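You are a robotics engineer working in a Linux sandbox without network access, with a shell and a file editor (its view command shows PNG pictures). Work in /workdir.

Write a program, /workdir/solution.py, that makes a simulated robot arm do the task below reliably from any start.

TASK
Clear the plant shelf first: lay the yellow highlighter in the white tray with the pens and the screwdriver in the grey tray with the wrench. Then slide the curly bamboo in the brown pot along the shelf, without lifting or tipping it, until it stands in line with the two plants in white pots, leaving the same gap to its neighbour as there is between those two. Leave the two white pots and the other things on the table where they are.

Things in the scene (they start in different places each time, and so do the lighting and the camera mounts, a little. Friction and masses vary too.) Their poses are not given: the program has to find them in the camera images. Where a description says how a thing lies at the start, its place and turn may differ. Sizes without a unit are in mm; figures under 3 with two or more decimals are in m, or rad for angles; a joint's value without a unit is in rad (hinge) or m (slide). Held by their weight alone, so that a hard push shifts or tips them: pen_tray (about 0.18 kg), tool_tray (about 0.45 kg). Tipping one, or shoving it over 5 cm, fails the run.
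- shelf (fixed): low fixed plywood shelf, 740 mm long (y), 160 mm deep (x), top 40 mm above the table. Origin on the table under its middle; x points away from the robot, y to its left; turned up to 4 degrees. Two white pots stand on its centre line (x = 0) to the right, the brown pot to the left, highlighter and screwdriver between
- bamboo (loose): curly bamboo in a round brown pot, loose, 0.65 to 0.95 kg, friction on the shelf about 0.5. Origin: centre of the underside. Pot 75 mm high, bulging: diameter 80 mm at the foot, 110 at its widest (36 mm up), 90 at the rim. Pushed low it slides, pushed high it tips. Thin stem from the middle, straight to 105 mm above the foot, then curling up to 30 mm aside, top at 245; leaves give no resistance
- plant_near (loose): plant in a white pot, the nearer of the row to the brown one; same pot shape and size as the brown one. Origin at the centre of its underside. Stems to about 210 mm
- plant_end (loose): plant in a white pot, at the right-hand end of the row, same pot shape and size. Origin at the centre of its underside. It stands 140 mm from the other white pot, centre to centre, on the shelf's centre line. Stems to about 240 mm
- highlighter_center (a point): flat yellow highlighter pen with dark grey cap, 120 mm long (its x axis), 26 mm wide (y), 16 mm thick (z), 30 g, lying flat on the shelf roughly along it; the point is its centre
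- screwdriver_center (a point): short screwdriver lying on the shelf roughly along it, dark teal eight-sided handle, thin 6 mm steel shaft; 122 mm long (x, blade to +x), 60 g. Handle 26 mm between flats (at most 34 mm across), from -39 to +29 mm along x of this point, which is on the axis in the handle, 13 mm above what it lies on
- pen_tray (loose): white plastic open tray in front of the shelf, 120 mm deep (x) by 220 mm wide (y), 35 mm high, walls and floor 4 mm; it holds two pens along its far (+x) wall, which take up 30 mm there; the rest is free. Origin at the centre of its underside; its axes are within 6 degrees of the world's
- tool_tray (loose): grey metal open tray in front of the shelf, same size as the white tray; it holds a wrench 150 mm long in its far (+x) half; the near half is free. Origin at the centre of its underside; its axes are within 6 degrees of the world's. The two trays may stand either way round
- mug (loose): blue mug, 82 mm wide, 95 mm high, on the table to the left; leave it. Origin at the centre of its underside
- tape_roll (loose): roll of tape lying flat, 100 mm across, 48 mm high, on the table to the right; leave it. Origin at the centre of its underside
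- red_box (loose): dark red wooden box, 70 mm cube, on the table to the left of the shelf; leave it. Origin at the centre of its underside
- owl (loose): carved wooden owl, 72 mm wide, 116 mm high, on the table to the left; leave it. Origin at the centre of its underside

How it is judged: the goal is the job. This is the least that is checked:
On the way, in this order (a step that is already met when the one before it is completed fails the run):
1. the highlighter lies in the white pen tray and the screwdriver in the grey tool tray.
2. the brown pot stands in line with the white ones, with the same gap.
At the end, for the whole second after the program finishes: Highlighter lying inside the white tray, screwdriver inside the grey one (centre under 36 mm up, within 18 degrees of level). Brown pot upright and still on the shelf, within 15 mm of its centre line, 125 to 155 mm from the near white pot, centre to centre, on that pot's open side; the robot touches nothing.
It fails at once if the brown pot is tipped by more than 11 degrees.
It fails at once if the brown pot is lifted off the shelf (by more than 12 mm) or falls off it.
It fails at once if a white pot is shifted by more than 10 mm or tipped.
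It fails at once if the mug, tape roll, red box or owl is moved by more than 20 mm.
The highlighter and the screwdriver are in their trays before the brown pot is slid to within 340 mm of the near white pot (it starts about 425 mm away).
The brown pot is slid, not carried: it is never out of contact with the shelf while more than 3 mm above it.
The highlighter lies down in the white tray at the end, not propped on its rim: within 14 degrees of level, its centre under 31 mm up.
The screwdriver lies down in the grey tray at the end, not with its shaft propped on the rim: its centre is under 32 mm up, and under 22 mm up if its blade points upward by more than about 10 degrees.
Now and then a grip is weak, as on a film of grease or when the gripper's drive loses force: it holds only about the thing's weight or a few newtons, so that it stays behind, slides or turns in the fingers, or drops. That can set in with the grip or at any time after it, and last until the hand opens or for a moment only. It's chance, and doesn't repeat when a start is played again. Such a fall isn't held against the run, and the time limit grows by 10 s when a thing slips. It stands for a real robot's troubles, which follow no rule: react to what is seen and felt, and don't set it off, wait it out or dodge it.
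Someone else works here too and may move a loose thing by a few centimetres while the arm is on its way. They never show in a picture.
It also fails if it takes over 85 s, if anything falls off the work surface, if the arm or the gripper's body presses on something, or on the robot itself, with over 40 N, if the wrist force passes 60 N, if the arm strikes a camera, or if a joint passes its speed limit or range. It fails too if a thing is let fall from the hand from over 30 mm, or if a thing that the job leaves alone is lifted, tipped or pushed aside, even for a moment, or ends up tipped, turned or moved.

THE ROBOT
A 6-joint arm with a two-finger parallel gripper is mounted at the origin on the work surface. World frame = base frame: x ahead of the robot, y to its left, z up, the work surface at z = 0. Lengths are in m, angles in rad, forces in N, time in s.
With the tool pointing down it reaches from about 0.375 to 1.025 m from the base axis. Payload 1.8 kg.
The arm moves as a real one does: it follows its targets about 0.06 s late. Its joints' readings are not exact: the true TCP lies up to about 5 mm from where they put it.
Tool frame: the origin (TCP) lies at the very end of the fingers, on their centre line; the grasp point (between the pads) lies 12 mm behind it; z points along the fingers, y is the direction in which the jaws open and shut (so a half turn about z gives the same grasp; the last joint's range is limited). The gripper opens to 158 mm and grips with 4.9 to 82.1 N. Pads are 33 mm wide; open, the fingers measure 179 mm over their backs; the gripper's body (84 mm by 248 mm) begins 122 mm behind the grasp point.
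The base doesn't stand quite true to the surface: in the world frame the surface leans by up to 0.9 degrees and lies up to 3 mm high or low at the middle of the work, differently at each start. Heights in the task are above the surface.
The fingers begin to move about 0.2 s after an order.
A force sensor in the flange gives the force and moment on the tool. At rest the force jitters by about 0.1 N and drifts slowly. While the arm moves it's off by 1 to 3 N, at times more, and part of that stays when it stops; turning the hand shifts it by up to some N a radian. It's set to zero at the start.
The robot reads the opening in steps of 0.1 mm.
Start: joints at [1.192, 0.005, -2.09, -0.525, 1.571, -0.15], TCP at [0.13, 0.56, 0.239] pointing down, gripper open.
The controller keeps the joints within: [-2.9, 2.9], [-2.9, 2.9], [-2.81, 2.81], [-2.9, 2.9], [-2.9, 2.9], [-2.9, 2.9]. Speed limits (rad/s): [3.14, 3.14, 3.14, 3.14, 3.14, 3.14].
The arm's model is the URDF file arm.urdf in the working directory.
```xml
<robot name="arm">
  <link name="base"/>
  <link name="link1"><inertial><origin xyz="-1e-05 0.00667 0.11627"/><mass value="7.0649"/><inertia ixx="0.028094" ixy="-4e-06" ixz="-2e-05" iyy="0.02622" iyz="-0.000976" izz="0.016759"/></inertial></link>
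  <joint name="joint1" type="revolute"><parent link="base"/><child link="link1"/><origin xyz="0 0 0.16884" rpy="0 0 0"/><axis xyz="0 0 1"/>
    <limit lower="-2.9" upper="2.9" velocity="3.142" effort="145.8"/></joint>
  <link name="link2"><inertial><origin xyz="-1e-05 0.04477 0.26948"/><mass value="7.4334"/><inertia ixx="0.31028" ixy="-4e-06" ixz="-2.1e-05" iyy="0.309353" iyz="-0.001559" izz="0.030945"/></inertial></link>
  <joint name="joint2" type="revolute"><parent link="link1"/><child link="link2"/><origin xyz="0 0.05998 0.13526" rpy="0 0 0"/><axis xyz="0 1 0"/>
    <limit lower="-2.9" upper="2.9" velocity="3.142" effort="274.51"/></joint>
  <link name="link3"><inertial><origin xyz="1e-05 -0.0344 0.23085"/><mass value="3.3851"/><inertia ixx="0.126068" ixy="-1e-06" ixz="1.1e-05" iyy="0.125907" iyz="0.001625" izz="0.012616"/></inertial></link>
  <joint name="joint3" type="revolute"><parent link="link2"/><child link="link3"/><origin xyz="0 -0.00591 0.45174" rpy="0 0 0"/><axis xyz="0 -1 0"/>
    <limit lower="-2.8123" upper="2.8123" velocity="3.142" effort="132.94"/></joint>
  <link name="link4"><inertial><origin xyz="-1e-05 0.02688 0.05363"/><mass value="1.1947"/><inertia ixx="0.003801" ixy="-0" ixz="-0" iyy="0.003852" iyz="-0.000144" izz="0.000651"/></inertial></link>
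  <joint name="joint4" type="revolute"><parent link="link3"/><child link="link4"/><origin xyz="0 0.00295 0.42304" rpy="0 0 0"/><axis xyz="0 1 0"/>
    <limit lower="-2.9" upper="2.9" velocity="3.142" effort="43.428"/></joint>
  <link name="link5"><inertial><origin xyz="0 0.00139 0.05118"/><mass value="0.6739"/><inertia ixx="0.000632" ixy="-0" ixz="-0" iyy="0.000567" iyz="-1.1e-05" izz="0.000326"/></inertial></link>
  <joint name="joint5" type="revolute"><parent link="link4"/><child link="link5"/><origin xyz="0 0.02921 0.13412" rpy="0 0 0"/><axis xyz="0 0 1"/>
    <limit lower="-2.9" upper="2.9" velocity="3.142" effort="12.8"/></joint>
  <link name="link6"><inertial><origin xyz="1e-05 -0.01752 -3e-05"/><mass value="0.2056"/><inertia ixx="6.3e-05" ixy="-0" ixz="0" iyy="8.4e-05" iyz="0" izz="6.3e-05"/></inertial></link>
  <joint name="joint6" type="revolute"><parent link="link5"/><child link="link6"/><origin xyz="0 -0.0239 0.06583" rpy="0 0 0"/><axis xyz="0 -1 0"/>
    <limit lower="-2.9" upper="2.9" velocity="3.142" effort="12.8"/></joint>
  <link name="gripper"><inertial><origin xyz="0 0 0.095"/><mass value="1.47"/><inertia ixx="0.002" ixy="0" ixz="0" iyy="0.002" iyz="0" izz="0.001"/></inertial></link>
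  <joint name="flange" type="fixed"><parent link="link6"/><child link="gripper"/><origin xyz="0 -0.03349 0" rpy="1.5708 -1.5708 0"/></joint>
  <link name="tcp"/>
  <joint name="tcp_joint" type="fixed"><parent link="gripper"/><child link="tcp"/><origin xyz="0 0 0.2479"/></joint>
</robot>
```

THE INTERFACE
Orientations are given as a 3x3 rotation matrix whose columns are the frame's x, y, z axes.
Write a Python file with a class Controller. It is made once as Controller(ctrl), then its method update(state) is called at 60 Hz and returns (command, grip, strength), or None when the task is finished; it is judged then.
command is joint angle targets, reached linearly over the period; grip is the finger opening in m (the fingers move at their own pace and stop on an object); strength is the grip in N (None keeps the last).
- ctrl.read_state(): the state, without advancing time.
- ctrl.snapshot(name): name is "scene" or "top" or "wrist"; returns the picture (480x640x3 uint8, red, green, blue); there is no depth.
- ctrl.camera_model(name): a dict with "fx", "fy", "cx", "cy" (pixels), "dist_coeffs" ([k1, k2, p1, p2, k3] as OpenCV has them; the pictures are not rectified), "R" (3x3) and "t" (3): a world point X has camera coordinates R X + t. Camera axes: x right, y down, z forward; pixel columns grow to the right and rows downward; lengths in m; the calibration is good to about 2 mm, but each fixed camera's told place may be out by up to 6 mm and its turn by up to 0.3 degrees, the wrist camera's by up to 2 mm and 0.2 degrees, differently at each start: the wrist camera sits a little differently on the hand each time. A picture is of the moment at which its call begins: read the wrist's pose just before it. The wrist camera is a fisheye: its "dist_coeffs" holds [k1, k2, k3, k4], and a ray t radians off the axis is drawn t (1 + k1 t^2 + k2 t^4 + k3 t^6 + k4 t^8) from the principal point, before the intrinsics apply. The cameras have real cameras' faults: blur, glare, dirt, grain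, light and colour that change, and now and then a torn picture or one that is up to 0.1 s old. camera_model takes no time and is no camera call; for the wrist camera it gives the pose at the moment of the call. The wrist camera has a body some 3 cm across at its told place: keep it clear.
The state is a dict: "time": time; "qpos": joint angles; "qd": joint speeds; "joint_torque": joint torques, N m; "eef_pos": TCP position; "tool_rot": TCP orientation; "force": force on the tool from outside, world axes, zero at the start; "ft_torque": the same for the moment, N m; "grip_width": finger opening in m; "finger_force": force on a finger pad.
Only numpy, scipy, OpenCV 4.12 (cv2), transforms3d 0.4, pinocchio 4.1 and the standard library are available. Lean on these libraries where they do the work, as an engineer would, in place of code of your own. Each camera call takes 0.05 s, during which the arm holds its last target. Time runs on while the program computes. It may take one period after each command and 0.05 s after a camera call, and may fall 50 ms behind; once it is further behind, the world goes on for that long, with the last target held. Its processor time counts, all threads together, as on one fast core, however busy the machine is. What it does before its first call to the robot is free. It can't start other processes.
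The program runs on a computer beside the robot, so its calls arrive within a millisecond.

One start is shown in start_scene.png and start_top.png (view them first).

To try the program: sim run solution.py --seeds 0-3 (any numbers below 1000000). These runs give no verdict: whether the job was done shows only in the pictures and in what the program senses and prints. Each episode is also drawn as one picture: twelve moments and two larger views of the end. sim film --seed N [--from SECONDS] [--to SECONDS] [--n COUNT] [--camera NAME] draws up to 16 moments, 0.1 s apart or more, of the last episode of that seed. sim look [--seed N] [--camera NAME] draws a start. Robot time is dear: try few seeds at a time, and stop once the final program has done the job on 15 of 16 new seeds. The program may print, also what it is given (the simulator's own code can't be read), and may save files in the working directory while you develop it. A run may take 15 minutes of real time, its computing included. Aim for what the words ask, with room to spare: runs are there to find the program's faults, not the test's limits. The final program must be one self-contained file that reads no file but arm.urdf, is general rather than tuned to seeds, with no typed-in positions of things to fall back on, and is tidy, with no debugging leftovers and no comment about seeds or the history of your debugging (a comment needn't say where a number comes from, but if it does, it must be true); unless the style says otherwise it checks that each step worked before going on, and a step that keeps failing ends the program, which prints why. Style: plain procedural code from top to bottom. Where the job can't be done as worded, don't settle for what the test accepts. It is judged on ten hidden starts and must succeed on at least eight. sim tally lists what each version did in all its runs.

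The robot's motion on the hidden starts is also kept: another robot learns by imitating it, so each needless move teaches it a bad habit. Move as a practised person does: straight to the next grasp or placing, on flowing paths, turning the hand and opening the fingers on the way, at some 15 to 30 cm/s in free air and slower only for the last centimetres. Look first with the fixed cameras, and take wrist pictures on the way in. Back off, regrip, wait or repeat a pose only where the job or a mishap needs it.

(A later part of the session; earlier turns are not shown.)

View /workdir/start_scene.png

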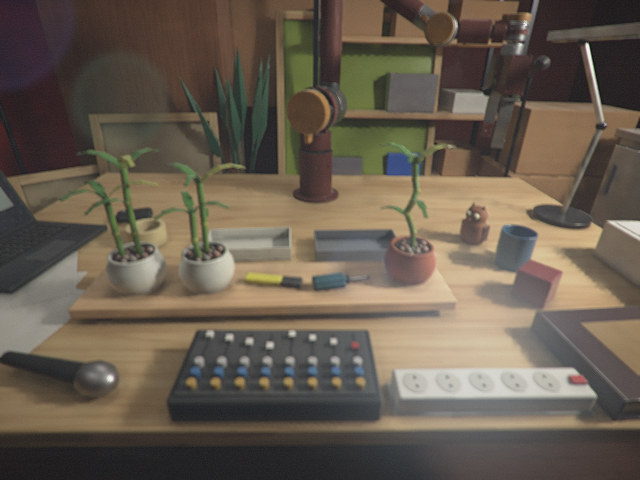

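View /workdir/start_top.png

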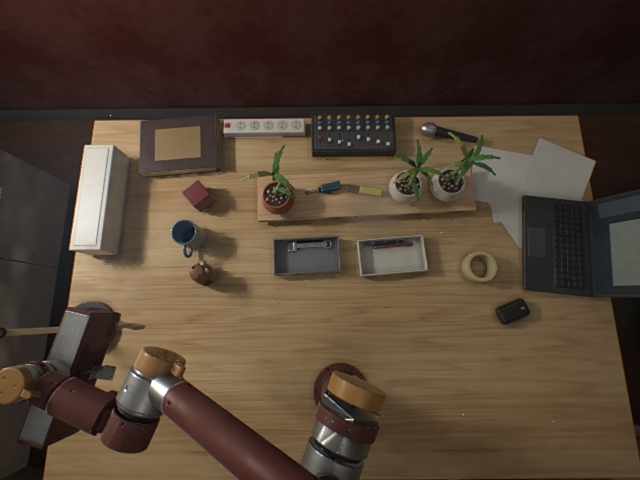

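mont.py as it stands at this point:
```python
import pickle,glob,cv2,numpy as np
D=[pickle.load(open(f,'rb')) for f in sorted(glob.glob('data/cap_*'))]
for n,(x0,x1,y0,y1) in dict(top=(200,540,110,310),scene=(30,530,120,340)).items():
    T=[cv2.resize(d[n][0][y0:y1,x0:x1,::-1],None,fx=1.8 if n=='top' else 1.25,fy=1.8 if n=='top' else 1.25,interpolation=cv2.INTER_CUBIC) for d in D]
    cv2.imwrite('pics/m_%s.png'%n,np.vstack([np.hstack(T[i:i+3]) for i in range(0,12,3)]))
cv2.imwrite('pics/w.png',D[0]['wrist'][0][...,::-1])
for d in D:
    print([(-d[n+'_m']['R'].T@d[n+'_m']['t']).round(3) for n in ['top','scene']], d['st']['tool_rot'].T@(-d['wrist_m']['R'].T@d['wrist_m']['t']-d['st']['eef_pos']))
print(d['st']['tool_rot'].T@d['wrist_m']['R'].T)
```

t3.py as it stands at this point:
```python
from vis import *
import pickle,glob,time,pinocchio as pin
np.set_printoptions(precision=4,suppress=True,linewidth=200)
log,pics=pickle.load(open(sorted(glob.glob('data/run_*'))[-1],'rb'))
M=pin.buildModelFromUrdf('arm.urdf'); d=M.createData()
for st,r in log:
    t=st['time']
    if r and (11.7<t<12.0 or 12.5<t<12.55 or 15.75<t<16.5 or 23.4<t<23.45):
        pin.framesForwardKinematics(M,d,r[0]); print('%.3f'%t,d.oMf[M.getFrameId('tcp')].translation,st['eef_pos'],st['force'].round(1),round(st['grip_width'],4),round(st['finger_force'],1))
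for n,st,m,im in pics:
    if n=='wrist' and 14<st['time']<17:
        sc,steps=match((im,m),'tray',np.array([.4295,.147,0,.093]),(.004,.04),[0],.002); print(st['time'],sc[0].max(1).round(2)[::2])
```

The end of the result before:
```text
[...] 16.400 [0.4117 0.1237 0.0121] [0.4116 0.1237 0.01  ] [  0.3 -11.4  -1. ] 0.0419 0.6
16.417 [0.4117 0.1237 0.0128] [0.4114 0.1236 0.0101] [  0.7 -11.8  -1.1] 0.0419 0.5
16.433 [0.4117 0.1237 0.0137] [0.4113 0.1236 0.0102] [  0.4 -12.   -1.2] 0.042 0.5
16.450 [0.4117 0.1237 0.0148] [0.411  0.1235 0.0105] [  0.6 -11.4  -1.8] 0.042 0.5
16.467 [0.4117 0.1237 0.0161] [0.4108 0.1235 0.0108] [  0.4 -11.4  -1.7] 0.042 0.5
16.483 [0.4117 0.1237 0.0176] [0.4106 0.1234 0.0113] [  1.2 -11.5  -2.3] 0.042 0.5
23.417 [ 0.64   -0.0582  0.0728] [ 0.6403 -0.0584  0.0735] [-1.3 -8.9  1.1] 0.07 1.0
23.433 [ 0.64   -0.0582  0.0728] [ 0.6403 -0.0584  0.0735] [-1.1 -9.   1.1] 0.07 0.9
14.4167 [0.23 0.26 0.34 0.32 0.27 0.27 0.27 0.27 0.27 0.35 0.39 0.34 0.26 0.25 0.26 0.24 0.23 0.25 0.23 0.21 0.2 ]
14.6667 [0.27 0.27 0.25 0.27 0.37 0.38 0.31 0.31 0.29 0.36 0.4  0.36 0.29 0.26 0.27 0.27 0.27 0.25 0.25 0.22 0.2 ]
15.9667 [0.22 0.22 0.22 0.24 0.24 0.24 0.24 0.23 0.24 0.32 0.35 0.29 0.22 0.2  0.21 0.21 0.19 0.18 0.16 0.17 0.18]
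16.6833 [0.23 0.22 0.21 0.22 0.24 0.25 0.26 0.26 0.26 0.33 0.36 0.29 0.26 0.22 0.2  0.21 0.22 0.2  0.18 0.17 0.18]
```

```bash
cd /workdir; cat > solution.py <<'E'
"""Clear the plant shelf into the trays, then push the brown pot into the row.

The top camera gives the layout, the wrist camera corrects it on the way in, and
heights are felt with the force sensor. A thing's pose is (x, y, z of its underside,
yaw). A hand pose is (x, y, z, yaw, tilt): the wrist camera sits on the side the yaw
points to, and a positive tilt swings the fingertips that way.

Every function that moves the arm is a generator that yields one command per period.
"""
from types import SimpleNamespace

import cv2
import numpy as np
import pinocchio as pin

cv2.setNumThreads(1)

# ---------------------------------------------------------------- sizes and settings

SHELF_TOP = 0.040
SHELF_HALF_DEPTH = 0.080
SHELF_ENDS = (-0.220, 0.520)          # along the shelf, from the near white pot
TRAY_FLOOR = 0.004
TRAY_RIM = 0.035
TRAY_INSIDE = np.array([0.056, 0.106])
POT_RADIUS = 0.055
POT_PITCH = 0.140
ITEM_WIDTH = 0.026
ITEM_ENDS = {"highlighter": (-0.060, 0.060), "screwdriver": (-0.039, 0.083)}
TRAY_FOR = {"highlighter": "white tray", "screwdriver": "grey tray"}
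LAY_ACROSS = {"highlighter": -0.014, "screwdriver": -0.016}   # tray x at which it is laid
WORKSPACE_CENTRE, WORKSPACE_REACH = (0.62, 0.0), (0.28, 0.58)

PAD_HALF_WIDTH = 0.0165
FINGER_THICKNESS = 0.0105
BODY_HALF_LENGTH = 0.124
BODY_SLOPE = 0.30                     # the gripper's body hides wrist rays with y/z above this
GRIP, LOOSE_GRIP = 20.0, 5.0
PICK_OPENING, RELEASE_OPENING, PUSH_OPENING = 0.060, 0.040, 0.070
PUSH_TILT = 0.45
PUSH_HEIGHT = 0.025                   # TCP above the shelf; the pads meet the pot at its bulge
PUSH_REACH = 0.052                    # from the TCP to the centre of the pushed pot
CARRY_HEIGHT = 0.085
PLANT_KEEP_OFF = 0.180                # this far before the shelf's centre line the hand clears the stems

DT = 1 / 60
FAST, MEDIUM, NEAR, CREEP = 0.28, 0.20, 0.11, 0.025
TURN_SPEED = 1.5
JOINT_SPEED, JOINT_RANGE = 2.5, 2.8
SMOOTHING = np.hanning(30)[1:-1] / np.hanning(30).sum()
ATTEMPTS = 4


class Failure(Exception):
    """A step keeps failing, so the job is given up."""


# ---------------------------------------------------------------- geometry

def rot(angle):
    return np.array([[np.cos(angle), -np.sin(angle)], [np.sin(angle), np.cos(angle)]])


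def to_world(pose, xy):
    return np.asarray(xy) @ rot(pose[3]).T + pose[:2]


def to_local(pose, xy):
    return (np.asarray(xy) - pose[:2]) @ rot(pose[3])


def at_height(pose, z):
    return np.r_[pose[:2], z, pose[3:]]


def distance(a, b):
    return np.linalg.norm(a[:2] - b[:2])


def block(x0, x1, half_y, height):
    return np.array([[x, y, z] for x in (x0, x1) for y in (-half_y, half_y) for z in (0, height)])


def rod(x0, x1, radius, z):
    angles = (np.arange(8) + 0.5) * np.pi / 4
    return np.array([[x, radius * np.cos(a), z + radius * np.sin(a)] for x in (x0, x1) for a in angles])


def rings(*profile):
    angles = np.arange(32) * np.pi / 16
    return np.array([[r * np.cos(a), r * np.sin(a), z] for r, z in profile for a in angles])


def border(x0, x1, y0, y1):
    """Points 4 mm apart around a rectangle."""
    return np.array([[x, y] for x in np.arange(x0, x1, 0.004) for y in (y0, y1)]
                    + [[x, y] for y in np.arange(y0, y1, 0.004) for x in (x0, x1)])


# ---------------------------------------------------------------- seeing

POT_BODY = rings((0.040, 0), (0.050, 0.014), (0.055, 0.036), (0.052, 0.057), (0.045, 0.075))
POT_SOIL = rings((0.040, 0.075))

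# Per kind of thing: the height at which it is matched, the least score that counts as
# seen, and its convex parts, each with the colour in which it stands out.
MODELS = {
    "highlighter": (0.010, 0.24, [(block(-0.060, 0.022, 0.013, 0.016), "yellow"),
                                  (block(0.022, 0.060, 0.013, 0.016), "dark")]),
    "screwdriver": (0.013, 0.20, [(rod(-0.039, 0.029, 0.014, 0.013), "teal"),
                                  (rod(0.029, 0.083, 0.003, 0.013), "grey")]),
    "tray": (TRAY_RIM, 0.18, [(block(-0.060, 0.060, 0.110, TRAY_RIM), "grey")]),
    "white pot": (0.075, 0.20, [(POT_SOIL, "dark"), (POT_BODY, "grey")]),
    "brown pot": (0.075, 0.15, [(POT_SOIL, "not red"), (POT_BODY, "red")]),
}

# Colours as contrasts of log red, green and blue, so that they do not depend on the light.
COLOURS = {
    "yellow": lambda r, g, b: np.minimum(r, g) - b,
    "teal": lambda r, g, b: np.minimum(g, b) - r,
    "grey": lambda r, g, b: b - (r + g) / 2,
    "red": lambda r, g, b: r - g,
    "not red": lambda r, g, b: g - r,
    "dark": lambda r, g, b: -(r + g + b) / 9,
}


def wrist_view(arm):
    camera = arm.ctrl.camera_model("wrist")
    return SimpleNamespace(image=arm.ctrl.snapshot("wrist"), camera=camera, wrist=True)


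def top_view(arm):
    """The median of three pictures, which drops a torn one and calms the grain."""
    a, b, c = (arm.ctrl.snapshot("top") for _ in range(3))
    image = np.maximum(np.minimum(a, b), np.minimum(np.maximum(a, b), c))
    return SimpleNamespace(image=image, camera=arm.ctrl.camera_model("top"), wrist=False)


def plan_view(view, corner, size, cell):
    """Log colours on a level grid (columns along x, rows along y), and which cells are in sight."""
    cam = view.camera
    intrinsics = np.array([[cam["fx"], 0, cam["cx"]], [0, cam["fy"], cam["cy"]], [0, 0, 1]])
    to_ray = np.c_[cam["R"][:, :2] * cell, cam["R"] @ corner + cam["t"]]
    lens = cv2.fisheye if view.wrist else cv2
    maps = lens.initUndistortRectifyMap(intrinsics, np.asarray(cam["dist_coeffs"]), np.linalg.inv(to_ray),
                                        np.eye(3), tuple(size), cv2.CV_32FC1)
    plan = cv2.remap(view.image, *maps, cv2.INTER_LINEAR, borderMode=cv2.BORDER_REPLICATE)
    logs = np.log(cv2.GaussianBlur(plan.astype(np.float32), (0, 0), 1.0) + 8)
    in_sight = np.ones(logs.shape[:2], bool)
    if view.wrist:
        a, b, c = to_ray[1] - BODY_SLOPE * to_ray[2]
        in_sight = a * np.arange(size[0]) + b * np.arange(size[1])[:, None] + c < 0
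    return logs, in_sight


def gradient(image):
    return cv2.merge([cv2.Sobel(image, cv2.CV_32F, 1, 0, scale=1 / 8),
                      cv2.Sobel(image, cv2.CV_32F, 0, 1, scale=1 / 8)])


def outline_scores(view, kind, guess, steps, turns, cell):
    """How well the thing's outlines lie on colour edges, for every turn and shift from the guess."""
    height, _, parts = MODELS[kind]
    eye = -view.camera["R"].T @ view.camera["t"]
    level = guess[2] + height
    outlines = [[eye[:2] + (to_world(guess + [0, 0, 0, turn], points[:, :2]) - eye[:2])
                 * (level - eye[2]) / (guess[2] + points[:, 2:] - eye[2]) for points, _ in parts]
                for turn in turns]
    extent = np.vstack([outline for row in outlines for outline in row])
    corner = extent.min(axis=0) - 4 * cell
    size = np.ceil((extent.max(axis=0) - corner) / cell).astype(int) + 5
    logs, in_sight = plan_view(view, np.r_[corner - steps * cell, level], size + 2 * steps, cell)
    if in_sight[::4, ::4].any():
        logs -= np.median(logs[::4, ::4][in_sight[::4, ::4]], axis=0)
    edges = []
    for _, colour in parts:
        slope = gradient(COLOURS[colour](*cv2.split(logs)))
        edges.append(slope * in_sight[..., None] / (np.hypot(slope[..., :1], slope[..., 1:]) + 0.04))
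    scores = []
    for row in outlines:
        total, length = 0, 0
        for outline, edge in zip(row, edges):
            hull = cv2.convexHull(np.round((outline - corner) / cell * 4 + 1.5).astype(np.int32))
            mask = cv2.fillConvexPoly(np.zeros(size[::-1] * 4, np.uint8), hull, 255)
            template = gradient(cv2.resize(mask, tuple(size), interpolation=cv2.INTER_AREA)) / 255
            total = total + cv2.matchTemplate(edge, template, cv2.TM_CCORR)
            length += cv2.arcLength(hull, True) / 4
        scores.append(total / length)
    return np.array(scores)


def summit(values, i):
    """The place of the peak at index i, to a fraction of an index."""
    if i in (0, len(values) - 1):
        return float(i)
    a, b, c = values[i - 1:i + 2]
    return i + np.clip(0.5 * (a - c) / min(a - 2 * b + c, -1e-9), -1, 1)


def best_matches(view, kind, guess, reach, turns, cell, count):
    steps = np.ceil(np.broadcast_to(reach, 2) / cell).astype(int)
    scores = outline_scores(view, kind, guess, steps, turns, cell)
    remaining = scores.max(axis=0)
    matches = []
    for _ in range(count):
        row, column = np.unravel_index(remaining.argmax(), remaining.shape)
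        k = scores[:, row, column].argmax()
        shift = np.array([summit(scores[k, row], column), summit(scores[k, :, column], row)]) - steps
        by_turn = scores[:, max(row - 2, 0):row + 3, max(column - 2, 0):column + 3].max(axis=(1, 2))
        turn = np.interp(summit(by_turn, k), np.arange(len(turns)), turns)
        matches.append((guess + np.r_[shift * cell, 0, turn], scores[k, row, column]))
        cv2.circle(remaining, (int(column), int(row)), int(0.08 / cell), -1, -1)
    return matches


def shows_colour(view, kind, pose):
    """Whether an item's main part has its own colour at this pose, against what is around it."""
    height, _, ((points, colour), _) = MODELS[kind]
    middle = to_world(pose, points[:, :2].mean(axis=0))
    logs, _ = plan_view(view, np.r_[middle - 0.06, pose[2] + height], (41, 41), 0.003)
    logs -= np.median(logs, axis=(0, 1))
    return COLOURS[colour](*logs[19:22, 19:22].mean(axis=(0, 1))) > 0.12


def find(view, kind, guess, reach, turns=(0,), count=1):
    """Things of a kind within reach of a guess, as (pose, score), the best first. Turns are in degrees."""
    if kind in ITEM_ENDS:
        coarse, fine, fine_turns = 0.003, 0.0015, [-8, -4, 0, 4, 8]
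    elif kind == "tray":
        coarse, fine, fine_turns = 0.004, 0.002, [-3, -1.5, 0, 1.5, 3]
    else:
        coarse, fine, fine_turns = 0.004, 0.0015, [0]
    found = []
    for rough, _ in best_matches(view, kind, guess, reach, np.radians(turns), coarse, count):
        pose, score = best_matches(view, kind, rough, 0.010, np.radians(fine_turns), fine, 1)[0]
        if score >= MODELS[kind][1] and (kind not in ITEM_ENDS or shows_colour(view, kind, pose)):
            found.append((pose, score))
    return sorted(found, key=lambda match: -match[1])


def find_near(view, kind, guess):
    """The pose of a thing that is within a few centimetres of the guess, or None."""
    turns = (-12, 0, 12, 168, 180, 192) if kind in ITEM_ENDS else (-5, 0, 5) if kind == "tray" else (0,)
    found = find(view, kind, guess, 0.06, turns)
    return found[0][0] if found else None


# ---------------------------------------------------------------- the layout

def find_row(view):
    """The shelf's frame (origin at the near white pot, y along the row) and the brown pot, or None."""
    whites = find(view, "white pot", np.r_[WORKSPACE_CENTRE, SHELF_TOP, 0], WORKSPACE_REACH, count=6)
    pairs = [(a + b, near, end) for near, a in whites for end, b in whites
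             if abs(distance(near, end) - POT_PITCH) < 0.008 and near[1] - end[1] > 0.9 * POT_PITCH]
    if not pairs:
        return None
    _, near, end = max(pairs, key=lambda pair: pair[0])
    shelf = np.r_[near[:3], np.arctan2(end[0] - near[0], near[1] - end[1])]
    browns = find(view, "brown pot", np.r_[to_world(shelf, [0, 0.30]), SHELF_TOP, 0], (0.08, 0.22), count=2)
    return (shelf, browns[0][0]) if browns else None


def tray_whiteness(view, tray):
    logs, _ = plan_view(view, np.r_[tray[:2] - [0.035, 0.070], TRAY_FLOOR], (10, 35), 0.004)
    return np.median(logs)


def read_layout(view):
    """The shelf's frame and the poses of the things to work with, or None if one is not seen."""
    row = find_row(view)
    if row is None:
        return None
    shelf, brown = row
    trays = find(view, "tray", np.r_[to_world(shelf, [-0.25, 0.22]), 0, 0], (0.12, 0.40), (-4, 0, 4), count=2)
    if len(trays) < 2 or distance(trays[0][0], trays[1][0]) < 0.2:
        return None
    grey, white = sorted((pose for pose, _ in trays), key=lambda pose: tray_whiteness(view, pose))
    poses = {"brown pot": brown, "white tray": white, "grey tray": grey}
    between = np.r_[(shelf[:3] + brown[:3]) / 2, np.pi / 2]
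    for item in ITEM_ENDS:
        found = find(view, item, between, (0.08, 0.15), np.r_[-36:37:12, 144:217:12], count=2)
        if not found:
            return None
        poses[item] = found[0][0]
    return shelf, poses


def survey(arm):
    for _ in range(ATTEMPTS):
        layout = read_layout(top_view(arm))
        if layout:
            shelf, poses = layout
            return SimpleNamespace(shelf=shelf, poses=poses, from_top=dict(poses), ground=0.0, offsets={})
    raise Failure("the top camera does not show all the pots, trays and items")


def top_camera_error(scene):
    """What to add to a place seen by the top camera to get it as the hand sees it."""
    offsets = [offset for offset in scene.offsets.values() if np.linalg.norm(offset) < 0.018]
    return np.median(offsets, axis=0) if offsets else np.zeros(2)


def rests_on(scene, xy):
    """The height of the shelf, tray floor or table at a place."""
    across, along = to_local(scene.shelf, xy)
    if abs(across) < SHELF_HALF_DEPTH and SHELF_ENDS[0] < along < SHELF_ENDS[1]:
        return SHELF_TOP
    if any(np.all(np.abs(to_local(scene.poses[tray], xy)) < TRAY_INSIDE) for tray in TRAY_FOR.values()):
        return TRAY_FLOOR
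    return 0.0


def lies_in_tray(scene, item):
    """Whether the item lies within its tray's walls and, for the flat highlighter, off the pens."""
    back, front = ITEM_ENDS[item]
    ends = to_local(scene.poses[TRAY_FOR[item]], to_world(scene.poses[item], [[back, 0], [front, 0]]))
    on_pens = item == "highlighter" and ends[:, 0].min() > 0.014
    return np.all(np.abs(ends) < TRAY_INSIDE - 0.002) and not on_pens


# ---------------------------------------------------------------- moving
# arm.lead runs along straight lines; the hand follows a moving average of it, which
# rounds the corners and eases every change of speed.

def make_arm(ctrl, model, state):
    heading = np.arctan2(state["tool_rot"][1, 0], state["tool_rot"][0, 0])
    lead = np.r_[state["eef_pos"], heading, 0]
    return SimpleNamespace(ctrl=ctrl, state=state, model=model, data=model.createData(), joints=state["qpos"],
                           lead=lead, trail=np.tile(lead, (len(SMOOTHING), 1)),
                           forces=np.tile(state["force"], (14, 1)), opening=PICK_OPENING, strength=GRIP)


def solve_joints(arm, hand):
    goal = pin.SE3(pin.rpy.rpyToMatrix(np.pi, -hand[4], hand[3]), hand[:3])
    tcp = arm.model.getFrameId("tcp")
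    joints = arm.joints
    for _ in range(3):
        jacobian = pin.computeFrameJacobian(arm.model, arm.data, joints, tcp)
        pin.framesForwardKinematics(arm.model, arm.data, joints)
        error = pin.log6(arm.data.oMf[tcp].actInv(goal)).vector
        joints = joints + np.linalg.solve(jacobian.T @ jacobian + 1e-6 * np.eye(6), jacobian.T @ error)
    change = np.clip(joints - arm.joints, -JOINT_SPEED * DT, JOINT_SPEED * DT)
    return np.clip(arm.joints + change, -JOINT_RANGE, JOINT_RANGE)


def tick(arm):
    arm.trail = np.vstack([arm.trail[1:], arm.lead])
    arm.joints = solve_joints(arm, SMOOTHING @ arm.trail)
    arm.state = yield arm.joints, arm.opening, arm.strength
    arm.forces = np.vstack([arm.forces[1:], arm.state["force"]])


def wait(arm, seconds, until=None):
    for _ in range(round(seconds / DT)):
        yield from tick(arm)
        if until and until(arm):
            return


def settle(arm):
    yield from wait(arm, len(SMOOTHING) * DT)


def go(arm, goal, speed, until=None):
    """Lead the hand to a pose. Returns True if `until` came true and cut the move short."""
    start = arm.lead
    seconds = max(np.linalg.norm(goal[:3] - start[:3]) / speed, np.abs(goal[3:] - start[3:]).max() / TURN_SPEED)
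    count = round(seconds / DT)
    for i in range(1, count + 1):
        arm.lead = start + (goal - start) * i / count
        yield from tick(arm)
        if until and until(arm):
            return True
    arm.lead = goal
    return False


def halt(arm, rise=0.0):
    """Stop at once where the hand is, or a little above."""
    arm.lead = at_height(SMOOTHING @ arm.trail, arm.state["eef_pos"][2] + rise)
    arm.trail[:] = arm.lead


def force_step(arm):
    """The change of force over the last fifth of a second, which leaves out the sensor's drift."""
    return arm.forces[-1] - arm.forces[:6].mean(axis=0)


def touching(arm):
    return force_step(arm)[2] > 4.0


def bumping(arm):
    return np.linalg.norm(force_step(arm)) > 15.0


def holding(arm):
    return abs(arm.state["grip_width"] - ITEM_WIDTH) < 0.011


def empty(arm):
    return arm.state["grip_width"] < 0.012


def lower(arm, hand, slow_from, until=lambda arm: False):
    """Go down to a hand pose and a little beyond, slowly at the end. Returns True on a touch."""
    if arm.lead[2] > slow_from:
        if (yield from go(arm, at_height(hand, slow_from), NEAR, lambda arm: bumping(arm) or until(arm))):
            return not until(arm)
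    stopped = yield from go(arm, at_height(hand, hand[2] - 0.022), CREEP, lambda arm: touching(arm) or until(arm))
    return stopped and not until(arm)


def gap_between_plants(scene):
    """The stretch of the shelf along which the hand, with an item in it, clears the plants."""
    brown = to_local(scene.shelf, scene.poses["brown pot"][:2])[1]
    return 0.140, max(brown - 0.155, 0.140)


def travel(arm, scene, goal, lane, until=None):
    """Go to or from the shelf, passing the plants square to it and within a stretch along it."""
    start, end = to_local(scene.shelf, arm.lead[:2]), to_local(scene.shelf, goal[:2])
    outer, inner = sorted([start, end], key=lambda place: place[0])
    across = max(outer[0], -PLANT_KEEP_OFF)
    if outer[0] < -0.12 and inner[0] > across + 0.06:
        share = (across - start[0]) / (end[0] - start[0])
        along = np.clip(start[1] + share * (end[1] - start[1]), min(lane[0], inner[1]), max(lane[1], inner[1]))
        place = to_world(scene.shelf, [across, along])
        before, after = distance(arm.lead, place), distance(place, goal)
        via = arm.lead + (goal - arm.lead) * before / (before + after)
        via[:2], via[3] = place, scene.shelf[3] - np.pi / 2
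        if inner is end:
            via[2], via[4] = max(via[2], goal[2]), goal[4]
        if (yield from go(arm, via, FAST, until)):
            return True
        return (yield from go(arm, goal, (FAST + MEDIUM) / 2, until))
    return (yield from go(arm, goal, MEDIUM, until))


def close_in(arm, scene, name, stations, until=None):
    """Move through the stations, correcting a thing's pose from a wrist picture at each.

    A station gives the hand pose for the thing as it is now known. The last one is kept
    until two pictures in a row agree. Returns whether they did.
    """
    kind = "tray" if name in TRAY_FOR.values() else name
    last = None
    for station in stations + stations[-1:] * 3:
        if (yield from go(arm, station(), NEAR, until)):
            return False
        pose = find_near(wrist_view(arm), kind, scene.poses[name])
        if pose is not None:
            scene.poses[name] = pose
            if last is not None and distance(pose, last) < 0.006:
                scene.offsets.setdefault(name, pose[:2] - scene.from_top[name][:2])
                yield from go(arm, stations[-1](), NEAR)
                return True
            last = pose
        if station is stations[-1]:
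            yield from go(arm, station(), NEAR)
            yield from wait(arm, 0.15)
    return False


# ---------------------------------------------------------------- clearing the shelf

def obstacles(scene, item):
    """Outline points of all that the fingers must miss when they take the item."""
    points = [to_world(scene.poses[tray], border(-0.057, 0.057, -0.107, 0.107)) for tray in TRAY_FOR.values()]
    points += [to_world(pot, POT_BODY[:, :2]) for pot in (scene.shelf, scene.poses["brown pot"])]
    points += [to_world(scene.poses[other], border(*ends, -0.010, 0.010))
               for other, ends in ITEM_ENDS.items() if other != item]
    if rests_on(scene, scene.poses[item][:2]) < SHELF_TOP:
        points.append(to_world(scene.shelf, border(-SHELF_HALF_DEPTH, SHELF_HALF_DEPTH, *SHELF_ENDS)))
    return np.vstack(points)


def tilt_from_plants(scene, hand):
    """The tilt that keeps the wrist camera and the gripper's body off the stems beside the hand."""
    tilt = 0.0
    for plant in (scene.shelf, scene.poses["brown pot"]):
        ahead, aside = to_local(hand, plant[:2])
        if ahead > 0 and abs(aside) < 0.08:
            tilt += np.clip((0.145 - ahead) / 0.22, 0, 0.3)
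        elif abs(aside) < BODY_HALF_LENGTH + 0.04:
            tilt += np.sign(ahead) * np.clip((0.105 - abs(ahead)) / 0.14, 0, 0.3)
    return tilt


def plan_grasp(scene, item):
    """The hand pose with the fingertips down beside the item, their opening, and the room they have."""
    pose = scene.poses[item]
    points = to_local(pose, obstacles(scene, item))
    points = points[np.linalg.norm(points, axis=1) < 0.09]
    options = []
    for opening in (PICK_OPENING, 0.046, 0.036):
        slack = (opening - ITEM_WIDTH) / 2 - 0.003
        for shift in [(along, aside) for along in (0, -0.010, 0.010, -0.020, 0.020) for aside in (0, -slack, slack)]:
            beyond = np.abs(points - shift) - [PAD_HALF_WIDTH, opening / 2 + FINGER_THICKNESS]
            room = beyond.max(axis=1).min(initial=0.008)
            options.append((room - 0.1 * np.abs(shift).sum() + 0.05 * opening, shift, opening, room))
    _, shift, opening, room = max(options, key=lambda option: option[0])
    least_yaw = np.arctan2(pose[1], pose[0]) - 2.6            # within the last joint's range
    hand = np.r_[to_world(pose, shift), 0, least_yaw + (pose[3] - least_yaw) % np.pi, 0]
    hand[4] = tilt_from_plants(scene, hand)
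    hand[2] = rests_on(scene, pose[:2]) + scene.ground + PAD_HALF_WIDTH * abs(np.sin(hand[4]))
    return hand, opening, room


def pick(arm, scene, item):
    """Take the item. Returns the TCP's height over what the item lay on, or None if it was missed."""
    def above(height):
        hand, arm.opening, _ = plan_grasp(scene, item)
        return at_height(hand, max(hand[2] + height, scene.ground + TRAY_RIM + height - 0.010))

    arm.strength = GRIP
    yield from travel(arm, scene, above(0.080), gap_between_plants(scene))
    if not (yield from close_in(arm, scene, item, [lambda: above(0.066), lambda: above(0.040)])):
        return None
    hand, arm.opening, room = plan_grasp(scene, item)
    on_shelf = rests_on(scene, scene.poses[item][:2]) == SHELF_TOP
    slow_from = hand[2] + 0.015 if room > 0.004 else max(hand[2], scene.ground + SHELF_TOP) + 0.012
    if not (yield from lower(arm, hand, slow_from)):
        return None
    halt(arm, 0.0035)
    error = arm.state["eef_pos"][2] - hand[2]
    if on_shelf and error > 0.014:
        return None
    if on_shelf:
        scene.ground += error
    arm.opening = 0.0
    yield from wait(arm, 0.25)
    yield from wait(arm, 0.6, lambda arm: empty(arm) or (holding(arm) and arm.state["finger_force"] > GRIP / 2))
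    yield from wait(arm, 0.05)
    if abs(arm.state["grip_width"] - ITEM_WIDTH) > 0.0035 and not (item == "screwdriver" and holding(arm) and room > 0):
        return None
    return 0.003 + PAD_HALF_WIDTH * abs(np.sin(hand[4]))


def place(arm, scene, item, grasp_height):
    """Carry the held item to its tray and set it down. Returns False if it got away first."""
    tray = TRAY_FOR[item]
    tilt = arm.lead[4]
    item_turn = scene.poses[item][3] - arm.lead[3]
    item_middle = to_local(arm.lead, to_world(scene.poses[item], [np.mean(ITEM_ENDS[item]), 0]))[0]

    def over_tray(height):
        spot = to_world(scene.poses[tray], [LAY_ACROSS[item], 0.7 * item_middle])
        return np.r_[spot, scene.ground + height, scene.poses[tray][3] - np.pi / 2, tilt]

    across, along = to_local(scene.shelf, arm.lead[:2])
    lane = gap_between_plants(scene)
    if abs(across) < SHELF_HALF_DEPTH:
        along = np.clip(along, *lane)
    lifted = np.r_[to_world(scene.shelf, [across, along]), scene.ground + CARRY_HEIGHT, arm.lead[3:]]
    if ((yield from go(arm, at_height(arm.lead, lifted[2] - 0.020), 0.15, empty))
            or (yield from go(arm, lifted, 0.15, empty))
            or (yield from travel(arm, scene, over_tray(CARRY_HEIGHT), lane, empty))):
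        return False

    seen = yield from close_in(arm, scene, tray, [lambda: over_tray(0.072), lambda: over_tray(0.048)], empty)
    if empty(arm):
        return False
    if not seen:
        raise Failure(f"the wrist camera does not find the {tray}")
    down = over_tray(TRAY_FLOOR + grasp_height)
    yield from lower(arm, down, down[2] + 0.018, empty)
    if empty(arm):
        return False
    halt(arm, 0.0015)
    if arm.lead[2] > down[2] + 0.010:
        # It has slid or turned in the fingers: held loosely, it is pressed flat before it is let go.
        arm.strength = LOOSE_GRIP
        yield from wait(arm, 0.25)
        yield from lower(arm, down, arm.lead[2])
        halt(arm, 0.0015)
    arm.opening, arm.strength = RELEASE_OPENING, GRIP
    yield from wait(arm, 0.6, lambda arm: arm.state["grip_width"] > RELEASE_OPENING - 0.004)
    scene.poses[item] = np.r_[arm.lead[:2], scene.ground + TRAY_FLOOR, arm.lead[3] + item_turn]
    return True


def search(view, scene, item, centre, reach):
    """The item's pose, lying any way round on the shelf, the table or a tray, or None."""
    found = []
    for level in (SHELF_TOP, TRAY_FLOOR):
        guess = np.r_[centre, scene.ground + level, 0]
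        found += [(pose, score) for pose, score in find(view, item, guess, reach, np.arange(0, 360, 15), count=2)
                  if abs(rests_on(scene, pose[:2]) - level) < 0.01]
    return max(found, key=lambda match: match[1])[0] if found else None


def find_again(arm, scene, item):
    """After a miss or a slip: open the hand, rise, and look for the item."""
    arm.opening = max(arm.opening, min(arm.state["grip_width"] + 0.014, PICK_OPENING), RELEASE_OPENING)
    arm.lead = SMOOTHING @ arm.trail
    if arm.state["finger_force"] > 2:
        yield from wait(arm, 0.3)
    for height, reach in ((0.11, 0.14), (0.22, 0.26)):
        yield from go(arm, at_height(arm.lead, scene.ground + height), MEDIUM)
        yield from settle(arm)
        pose = search(wrist_view(arm), scene, item, arm.lead[:2], reach)
        if pose is None:
            pose = search(top_view(arm), scene, item, arm.lead[:2], reach)
        if pose is not None:
            scene.poses[item] = pose
            return
    raise Failure(f"the {item} is nowhere to be seen")


def put_away(arm, scene, item):
    scene.poses[item] = scene.poses[item] + np.r_[top_camera_error(scene), scene.ground, 0]
    for _ in range(ATTEMPTS + 1):
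        grasp_height = yield from pick(arm, scene, item)
        if grasp_height is None:
            print(f"missed the {item}")
        elif not (yield from place(arm, scene, item, grasp_height)):
            print(f"the {item} slipped from the fingers")
        else:
            pose = find_near(wrist_view(arm), item, scene.poses[item])
            if pose is not None:
                scene.poses[item] = pose
                if lies_in_tray(scene, item):
                    yield from go(arm, at_height(arm.lead, scene.ground + 0.070), MEDIUM)
                    return
            print(f"the {item} is not seen lying in its tray")
        yield from find_again(arm, scene, item)
        if lies_in_tray(scene, item):
            return
    raise Failure(f"the {item} could not be laid in the {TRAY_FOR[item]}")


# ---------------------------------------------------------------- sliding the pot

def behind_pot(scene, pot, heading, gap, rise):
    """The hand pose from which the two fingertips push a pot along a heading, less a gap and a rise."""
    tcp = pot[:2] - rot(heading) @ [PUSH_REACH + gap, 0]
    return np.r_[tcp, scene.ground + SHELF_TOP + PUSH_HEIGHT + rise, heading, PUSH_TILT]


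def way_to_go(arm, scene):
    """From the brown pot to its place, across and along the shelf, or None if it is not seen.

    The pot is compared with the row in one camera, so that the camera's error drops out.
    """
    guess = np.r_[to_world(arm.lead, [PUSH_REACH, 0]) - top_camera_error(scene), SHELF_TOP, 0]
    pot = find_near(top_view(arm), "brown pot", guess)
    if pot is None:
        pot = find_near(wrist_view(arm), "brown pot", guess + np.r_[top_camera_error(scene), scene.ground, 0])
        if pot is None:
            return None
        pot[:2] -= top_camera_error(scene)
    return np.array([0, POT_PITCH]) - to_local(scene.shelf, pot[:2])


def slide_pot(arm, scene):
    def goal():
        return to_world(scene.shelf, [0, POT_PITCH]) + top_camera_error(scene)

    def behind(gap, rise):
        pot = scene.poses["brown pot"]
        way = goal() - pot[:2]
        return behind_pot(scene, pot, np.arctan2(way[1], way[0]), gap, rise)

    scene.poses["brown pot"] = scene.poses["brown pot"] + np.r_[top_camera_error(scene), scene.ground, 0]
    arm.opening = PUSH_OPENING
    start = behind(0.060, 0.075)
    yield from travel(arm, scene, start, (to_local(scene.shelf, start[:2])[1], np.inf))
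    if not (yield from close_in(arm, scene, "brown pot", [lambda: behind(0.055, 0.060), lambda: behind(0.042, 0.035)])):
        raise Failure("the wrist camera does not find the brown pot")
    yield from go(arm, behind(0.016, 0), NEAR)
    end = behind_pot(scene, goal(), arm.lead[3], 0, 0)
    legs = [(behind(-0.006, 0), 0.05), (behind_pot(scene, goal(), arm.lead[3], 0.015, 0), 0.15), (end, 0.05)]

    for _ in range(ATTEMPTS):
        for hand, speed in legs:
            if (yield from go(arm, hand, speed, bumping)):
                halt(arm)
                raise Failure("the brown pot does not slide")
        yield from settle(arm)
        miss = way_to_go(arm, scene)
        if miss is None:
            legs = []
        elif miss[1] < -0.007:
            legs = [(arm.lead + np.r_[rot(scene.shelf[3]) @ miss, 0, 0, 0], 0.04)]
        else:
            break
    yield from go(arm, behind_pot(scene, to_world(arm.lead, [PUSH_REACH, 0]), arm.lead[3], 0.040, 0.030), NEAR)
    yield from settle(arm)
    if miss is None:
        raise Failure("the brown pot is not seen at its place")
    report = f"{1000 * (POT_PITCH - miss[1]):.0f} mm from its neighbour and {1000 * abs(miss[0]):.0f} mm off the line"
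    if np.abs(miss).max() > 0.013:
        raise Failure("the brown pot stands " + report)
    print("done: the brown pot stands " + report)


# ---------------------------------------------------------------- the job

def job(ctrl):
    model = pin.buildModelFromUrdf("arm.urdf")
    arm = make_arm(ctrl, model, (yield))
    try:
        scene = survey(arm)
        # The left tray is filled last, since the push starts on that side.
        for item in sorted(ITEM_ENDS, key=lambda name: scene.poses[TRAY_FOR[name]][1]):
            yield from put_away(arm, scene, item)
        yield from slide_pot(arm, scene)
    except Failure as reason:
        print("gave up:", reason)


class Controller:
    def __init__(self, ctrl):
        self.job = job(ctrl)
        next(self.job)

    def update(self, state):
        try:
            return self.job.send(state)
        except StopIteration:
            return None
E
cat > t4.py <<'E'
import solution as S, numpy as np, pickle, glob, time
from types import SimpleNamespace as NS
np.set_printoptions(precision=3,suppress=True,linewidth=200)
for f in sorted(glob.glob('data/cap_*')):
    d=pickle.load(open(f,'rb')); v=NS(image=d['top'][0],camera=d['top_m'],wrist=False)
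    t=time.process_time(); L=S.read_layout(v); t=time.process_time()-t
    if L is None: print('NONE'); continue
    sh,P=L
    print(round(t,2),sh,{k[:7]:S.to_local(sh,p[:2]) for k,p in P.items()},'white diff %.2f'%(S.tray_whiteness(v,P['white tray'])-S.tray_whiteness(v,P['grey tray'])))
log,pics=pickle.load(open(sorted(glob.glob('data/run_*'))[0],'rb'))
for n,st,m,im in pics:
    if n!='wrist': continue
    v=NS(image=im,camera=m,wrist=True); t=st['time']; p=st['eef_pos']
    for k,z,yaw in [('highlighter',.044 if t<6 else .008,1.57),('screwdriver',.044 if t<13 else .008,1.57),('tray',.004,0),('brown pot',.044,0)]:
        t0=time.process_time()
        r=S.find(v,k,np.r_[p[0],p[1]-.06*(k=='brown pot'),z,yaw],.06,(-12,0,12,168,180,192) if yaw else (-5,0,5) if k=='tray' else (0,))
        if r: print(round(t,2),k,r[0][0],round(r[0][1],2),'ms',round((time.process_time()-t0)*1e3))
E
python t4.py
```

```text
0.17 [ 0.633 -0.259  0.04  -0.048] {'brown p': array([-0.008,  0.431]), 'white t': array([-0.206,  0.096]), 'grey tr': array([-0.219,  0.393]), 'highlig': array([-0.004,  0.156]), 'screwdr': array([0.017, 0.273])} white diff 0.38
0.17 [ 0.648 -0.246  0.04  -0.042] {'brown p': array([-0.001,  0.419]), 'white t': array([-0.217,  0.047]), 'grey tr': array([-0.219,  0.354]), 'highlig': array([-0.029,  0.295]), 'screwdr': array([-0.019,  0.152])} white diff 0.39
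0.17 [ 0.632 -0.206  0.04   0.056] {'brown p': array([-0.009,  0.401]), 'white t': array([-0.218,  0.119]), 'grey tr': array([-0.26 ,  0.473]), 'highlig': array([0.005, 0.266]), 'screwdr': array([-0.013,  0.118])} white diff 0.42
0.17 [ 0.638 -0.239  0.04  -0.058] {'brown p': array([-0.008,  0.433]), 'white t': array([-0.231,  0.355]), 'grey tr': array([-0.212,  0.065]), 'highlig': array([0.01 , 0.286]), 'screwdr': array([0.026, 0.137])} white diff 0.53
0.17 [ 0.618 -0.274  0.04   0.033] {'brown p': array([-0.007,  0.41 ]), 'white t': array([-0.166,  0.411]), 'grey tr': array([-0.186,  0.106]), 'highlig': array([-0.006,  0.15 ]), 'screwdr': array([0.011, 0.269])} white diff 0.52
0.17 [ 0.632 -0.197  0.04  -0.041] {'brown p': array([-0.015,  0.402]), 'white t': array([-0.21 ,  0.312]), 'grey tr': array([-0.198,  0.022]), 'highlig': array([0.03 , 0.136]), 'screwdr': array([-0.021,  0.252])} white diff 0.37
0.17 [ 0.635 -0.222  0.04  -0.039] {'brown p': array([-0.008,  0.441]), 'white t': array([-0.223,  0.347]), 'grey tr': array([-0.202,  0.036]), 'highlig': array([-0.009,  0.153]), 'screwdr': array([-0.  ,  0.27])} white diff 0.64
0.17 [ 0.629 -0.245  0.04  -0.015] {'brown p': array([-0.019,  0.433]), 'white t': array([-0.197,  0.057]), 'grey tr': array([-0.204,  0.371]), 'highlig': array([-0.028,  0.143]), 'screwdr': array([0.008, 0.257])} white diff 0.52
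0.17 [ 0.623 -0.102  0.04   0.025] {'brown p': array([-0.018,  0.411]), 'white t': array([-0.199,  0.045]), 'grey tr': array([-0.201,  0.3  ]), 'highlig': array([0.021, 0.283]), 'screwdr': array([-0.019,  0.143])} white diff 0.28
0.17 [ 0.646 -0.232  0.04   0.02 ] {'brown p': array([-0.004,  0.436]), 'white t': array([-0.21 ,  0.088]), 'grey tr': array([-0.195,  0.38 ]), 'highlig': array([0.   , 0.155]), 'screwdr': array([-0.006,  0.264])} white diff 0.30
0.17 [ 0.608 -0.252  0.04  -0.018] {'brown p': array([-0.002,  0.412]), 'white t': array([-0.19 ,  0.368]), 'grey tr': array([-0.177,  0.1  ]), 'highlig': array([0.004, 0.279]), 'screwdr': array([-0.003,  0.134])} white diff 0.51
0.17 [ 0.583 -0.191  0.04  -0.052] {'brown p': array([-0.001,  0.443]), 'white t': array([-0.225,  0.371]), 'grey tr': array([-0.227, -0.058]), 'highlig': array([-0.022,  0.164]), 'screwdr': array([-0.014,  0.284])} white diff 0.49
3.7 highlighter [ 0.635 -0.1    0.044  1.56 ] 0.51 ms 20
3.7 tray [ 0.615 -0.141  0.004 -0.015] 0.23 ms 10
3.98 highlighter [ 0.635 -0.101  0.044  1.56 ] 0.42 ms 19
3.98 tray [ 0.616 -0.161  0.004 -0.031] 0.18 ms 10
5.22 tray [ 0.615 -0.143  0.004 -0.014] 0.2 ms 10
7.1 highlighter [ 0.44  -0.168  0.008  4.748] 0.25 ms 20
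7.1 tray [ 0.43  -0.153  0.004  0.095] 0.42 ms 10
7.35 highlighter [ 0.426 -0.128  0.008  1.641] 0.34 ms 20
7.35 tray [ 0.428 -0.153  0.004  0.096] 0.37 ms 11
8.25 highlighter [ 0.411 -0.155  0.008  1.692] 0.49 ms 20
8.25 tray [ 0.43  -0.153  0.004  0.095] 0.39 ms 10
8.92 highlighter [ 0.411 -0.156  0.008  1.666] 0.53 ms 20
8.92 tray [ 0.43  -0.152  0.004  0.095] 0.38 ms 10
10.63 screwdriver [0.659 0.017 0.044 1.666] 0.48 ms 20
10.63 tray [ 0.618 -0.055  0.004 -0.023] 0.24 ms 10
10.92 screwdriver [0.66  0.017 0.044 1.668] 0.47 ms 20
10.92 tray [ 0.617 -0.054  0.004 -0.026] 0.21 ms 10
12.12 screwdriver [0.66  0.017 0.044 1.675] 0.41 ms 20
12.12 tray [ 0.617 -0.05   0.004 -0.031] 0.24 ms 10
14.42 screwdriver [0.44  0.151 0.008 4.781] 0.29 ms 20
14.42 tray [0.429 0.147 0.004 0.086] 0.38 ms 10
14.67 screwdriver [0.433 0.154 0.008 1.605] 0.27 ms 20
14.67 tray [0.428 0.147 0.004 0.096] 0.39 ms 10
15.97 screwdriver [0.415 0.113 0.008 4.747] 0.35 ms 20
15.97 tray [0.429 0.147 0.004 0.086] 0.34 ms 11
16.68 screwdriver [0.413 0.112 0.008 4.797] 0.33 ms 20
16.68 tray [0.429 0.147 0.004 0.092] 0.35 ms 11
18.52 brown pot [0.643 0.179 0.044 0.   ] 0.47 ms 5
18.83 brown pot [0.643 0.18  0.044 0.   ] 0.48 ms 5
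20.7 brown pot [0.645 0.082 0.044 0.   ] 0.47 ms 5
21.85 brown pot [ 0.641 -0.038  0.044  0.   ] 0.41 ms 5
23.5 brown pot [ 0.637 -0.111  0.044  0.   ] 0.39 ms 5
24.67 brown pot [ 0.637 -0.11   0.044  0.   ] 0.41 ms 5
24.92 brown pot [ 0.637 -0.11   0.044  0.   ] 0.42 ms 5
```

```bash
cd /workdir; cat > t5.py <<'E'
import solution as S, numpy as np, pickle, glob, time, cv2
from types import SimpleNamespace as NS
np.set_printoptions(precision=3,suppress=True,linewidth=200)
def shelf_fit(v,sh):
    S.MODELS['shelf']=(0.04,0,[(S.block(-.08,.08,.37,.012)+[0,0,.028],'not red')])
    g=np.r_[S.to_world(sh,[0,.15]),0,sh[3]]
    p,s=S.best_matches(v,'shelf',g,(.015,.03),np.radians(np.arange(-2.4,2.5,.3)),.002,1)[0]
    return p,s
if __name__=='__main__':
  for f in sorted(glob.glob('data/cap_*')):
    d=pickle.load(open(f,'rb')); v=NS(image=d['top'][0],camera=d['top_m'],wrist=False)
    sh,P=S.read_layout(v); p,s=shelf_fit(v,sh)
    print('ang diff %.2f score %.2f'%(np.degrees(sh[3]-p[3]),s),'near',S.to_local(p,sh[:2]),'goal',S.to_local(p,S.to_world(sh,[0,.14])),'brown',S.to_local(p,P['brown pot'][:2]))
  log,pics=pickle.load(open(sorted(glob.glob('data/run_*'))[0],'rb')); T=[]
  for n,st,m,im in pics:
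    t=st['time']
    if n=='wrist' and round(t,1) in (5.2,10.9,16.7,16.0): T.append(cv2.resize(im[190:330,260:360,::-1],None,fx=4,fy=4,interpolation=cv2.INTER_CUBIC))
    if n=='wrist' and round(t,1)==18.8: T.append(cv2.resize(im[140:280,390:490,::-1],None,fx=4,fy=4,interpolation=cv2.INTER_CUBIC))
    if n=='wrist' and round(t,1)==5.2:
        v=NS(image=im,camera=m,wrist=True); g=np.r_[st['eef_pos'][:2],.044,1.57]
        r=S.best_matches(v,'highlighter',g,.06,np.radians([-12,0,12,168,180,192]),.003,1); print(r,S.shows_colour(v,'highlighter',r[0][0]),S.best_matches(v,'highlighter',g,.01,np.radians([-4,0,4]),.0015,1))
  cv2.imwrite('pics/o.png',np.hstack(T))
E
python t5.py
```

View /workdir/pics/o.png

```text
ang diff -0.23 score 0.27 near [ 0.001 -0.152] goal [ 0.001 -0.012] brown [-0.005  0.28 ]
ang diff -0.38 score 0.28 near [-0.   -0.16] goal [ 0.001 -0.02 ] brown [0.002 0.259]
ang diff -0.16 score 0.24 near [ 0.001 -0.135] goal [0.001 0.005] brown [-0.007  0.267]
ang diff -0.26 score 0.29 near [-0.001 -0.148] goal [ 0.    -0.008] brown [-0.007  0.285]
ang diff 0.08 score 0.21 near [-0.002 -0.145] goal [-0.002 -0.005] brown [-0.01   0.265]
ang diff -0.39 score 0.21 near [-0.001 -0.131] goal [0.    0.009] brown [-0.012  0.27 ]
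ang diff -0.37 score 0.18 near [ 0.    -0.153] goal [ 0.001 -0.013] brown [-0.004  0.289]
ang diff 0.12 score 0.17 near [ 0.    -0.141] goal [ 0.    -0.001] brown [-0.02   0.292]
ang diff -0.38 score 0.28 near [ 0.    -0.149] goal [ 0.001 -0.009] brown [-0.015  0.262]
ang diff -0.27 score 0.33 near [ 0.002 -0.149] goal [ 0.002 -0.009] brown [-0.     0.287]
ang diff -0.09 score 0.20 near [-0.001 -0.143] goal [-0.001 -0.003] brown [-0.003  0.269]
ang diff -0.30 score 0.22 near [-0.002 -0.16 ] goal [-0.001 -0.02 ] brown [-0.     0.283]
[(array([ 0.635, -0.101,  0.044,  1.552]), np.float32(0.430616))] False [(array([ 0.635, -0.099,  0.044,  1.554]), np.float32(0.449737))]
```

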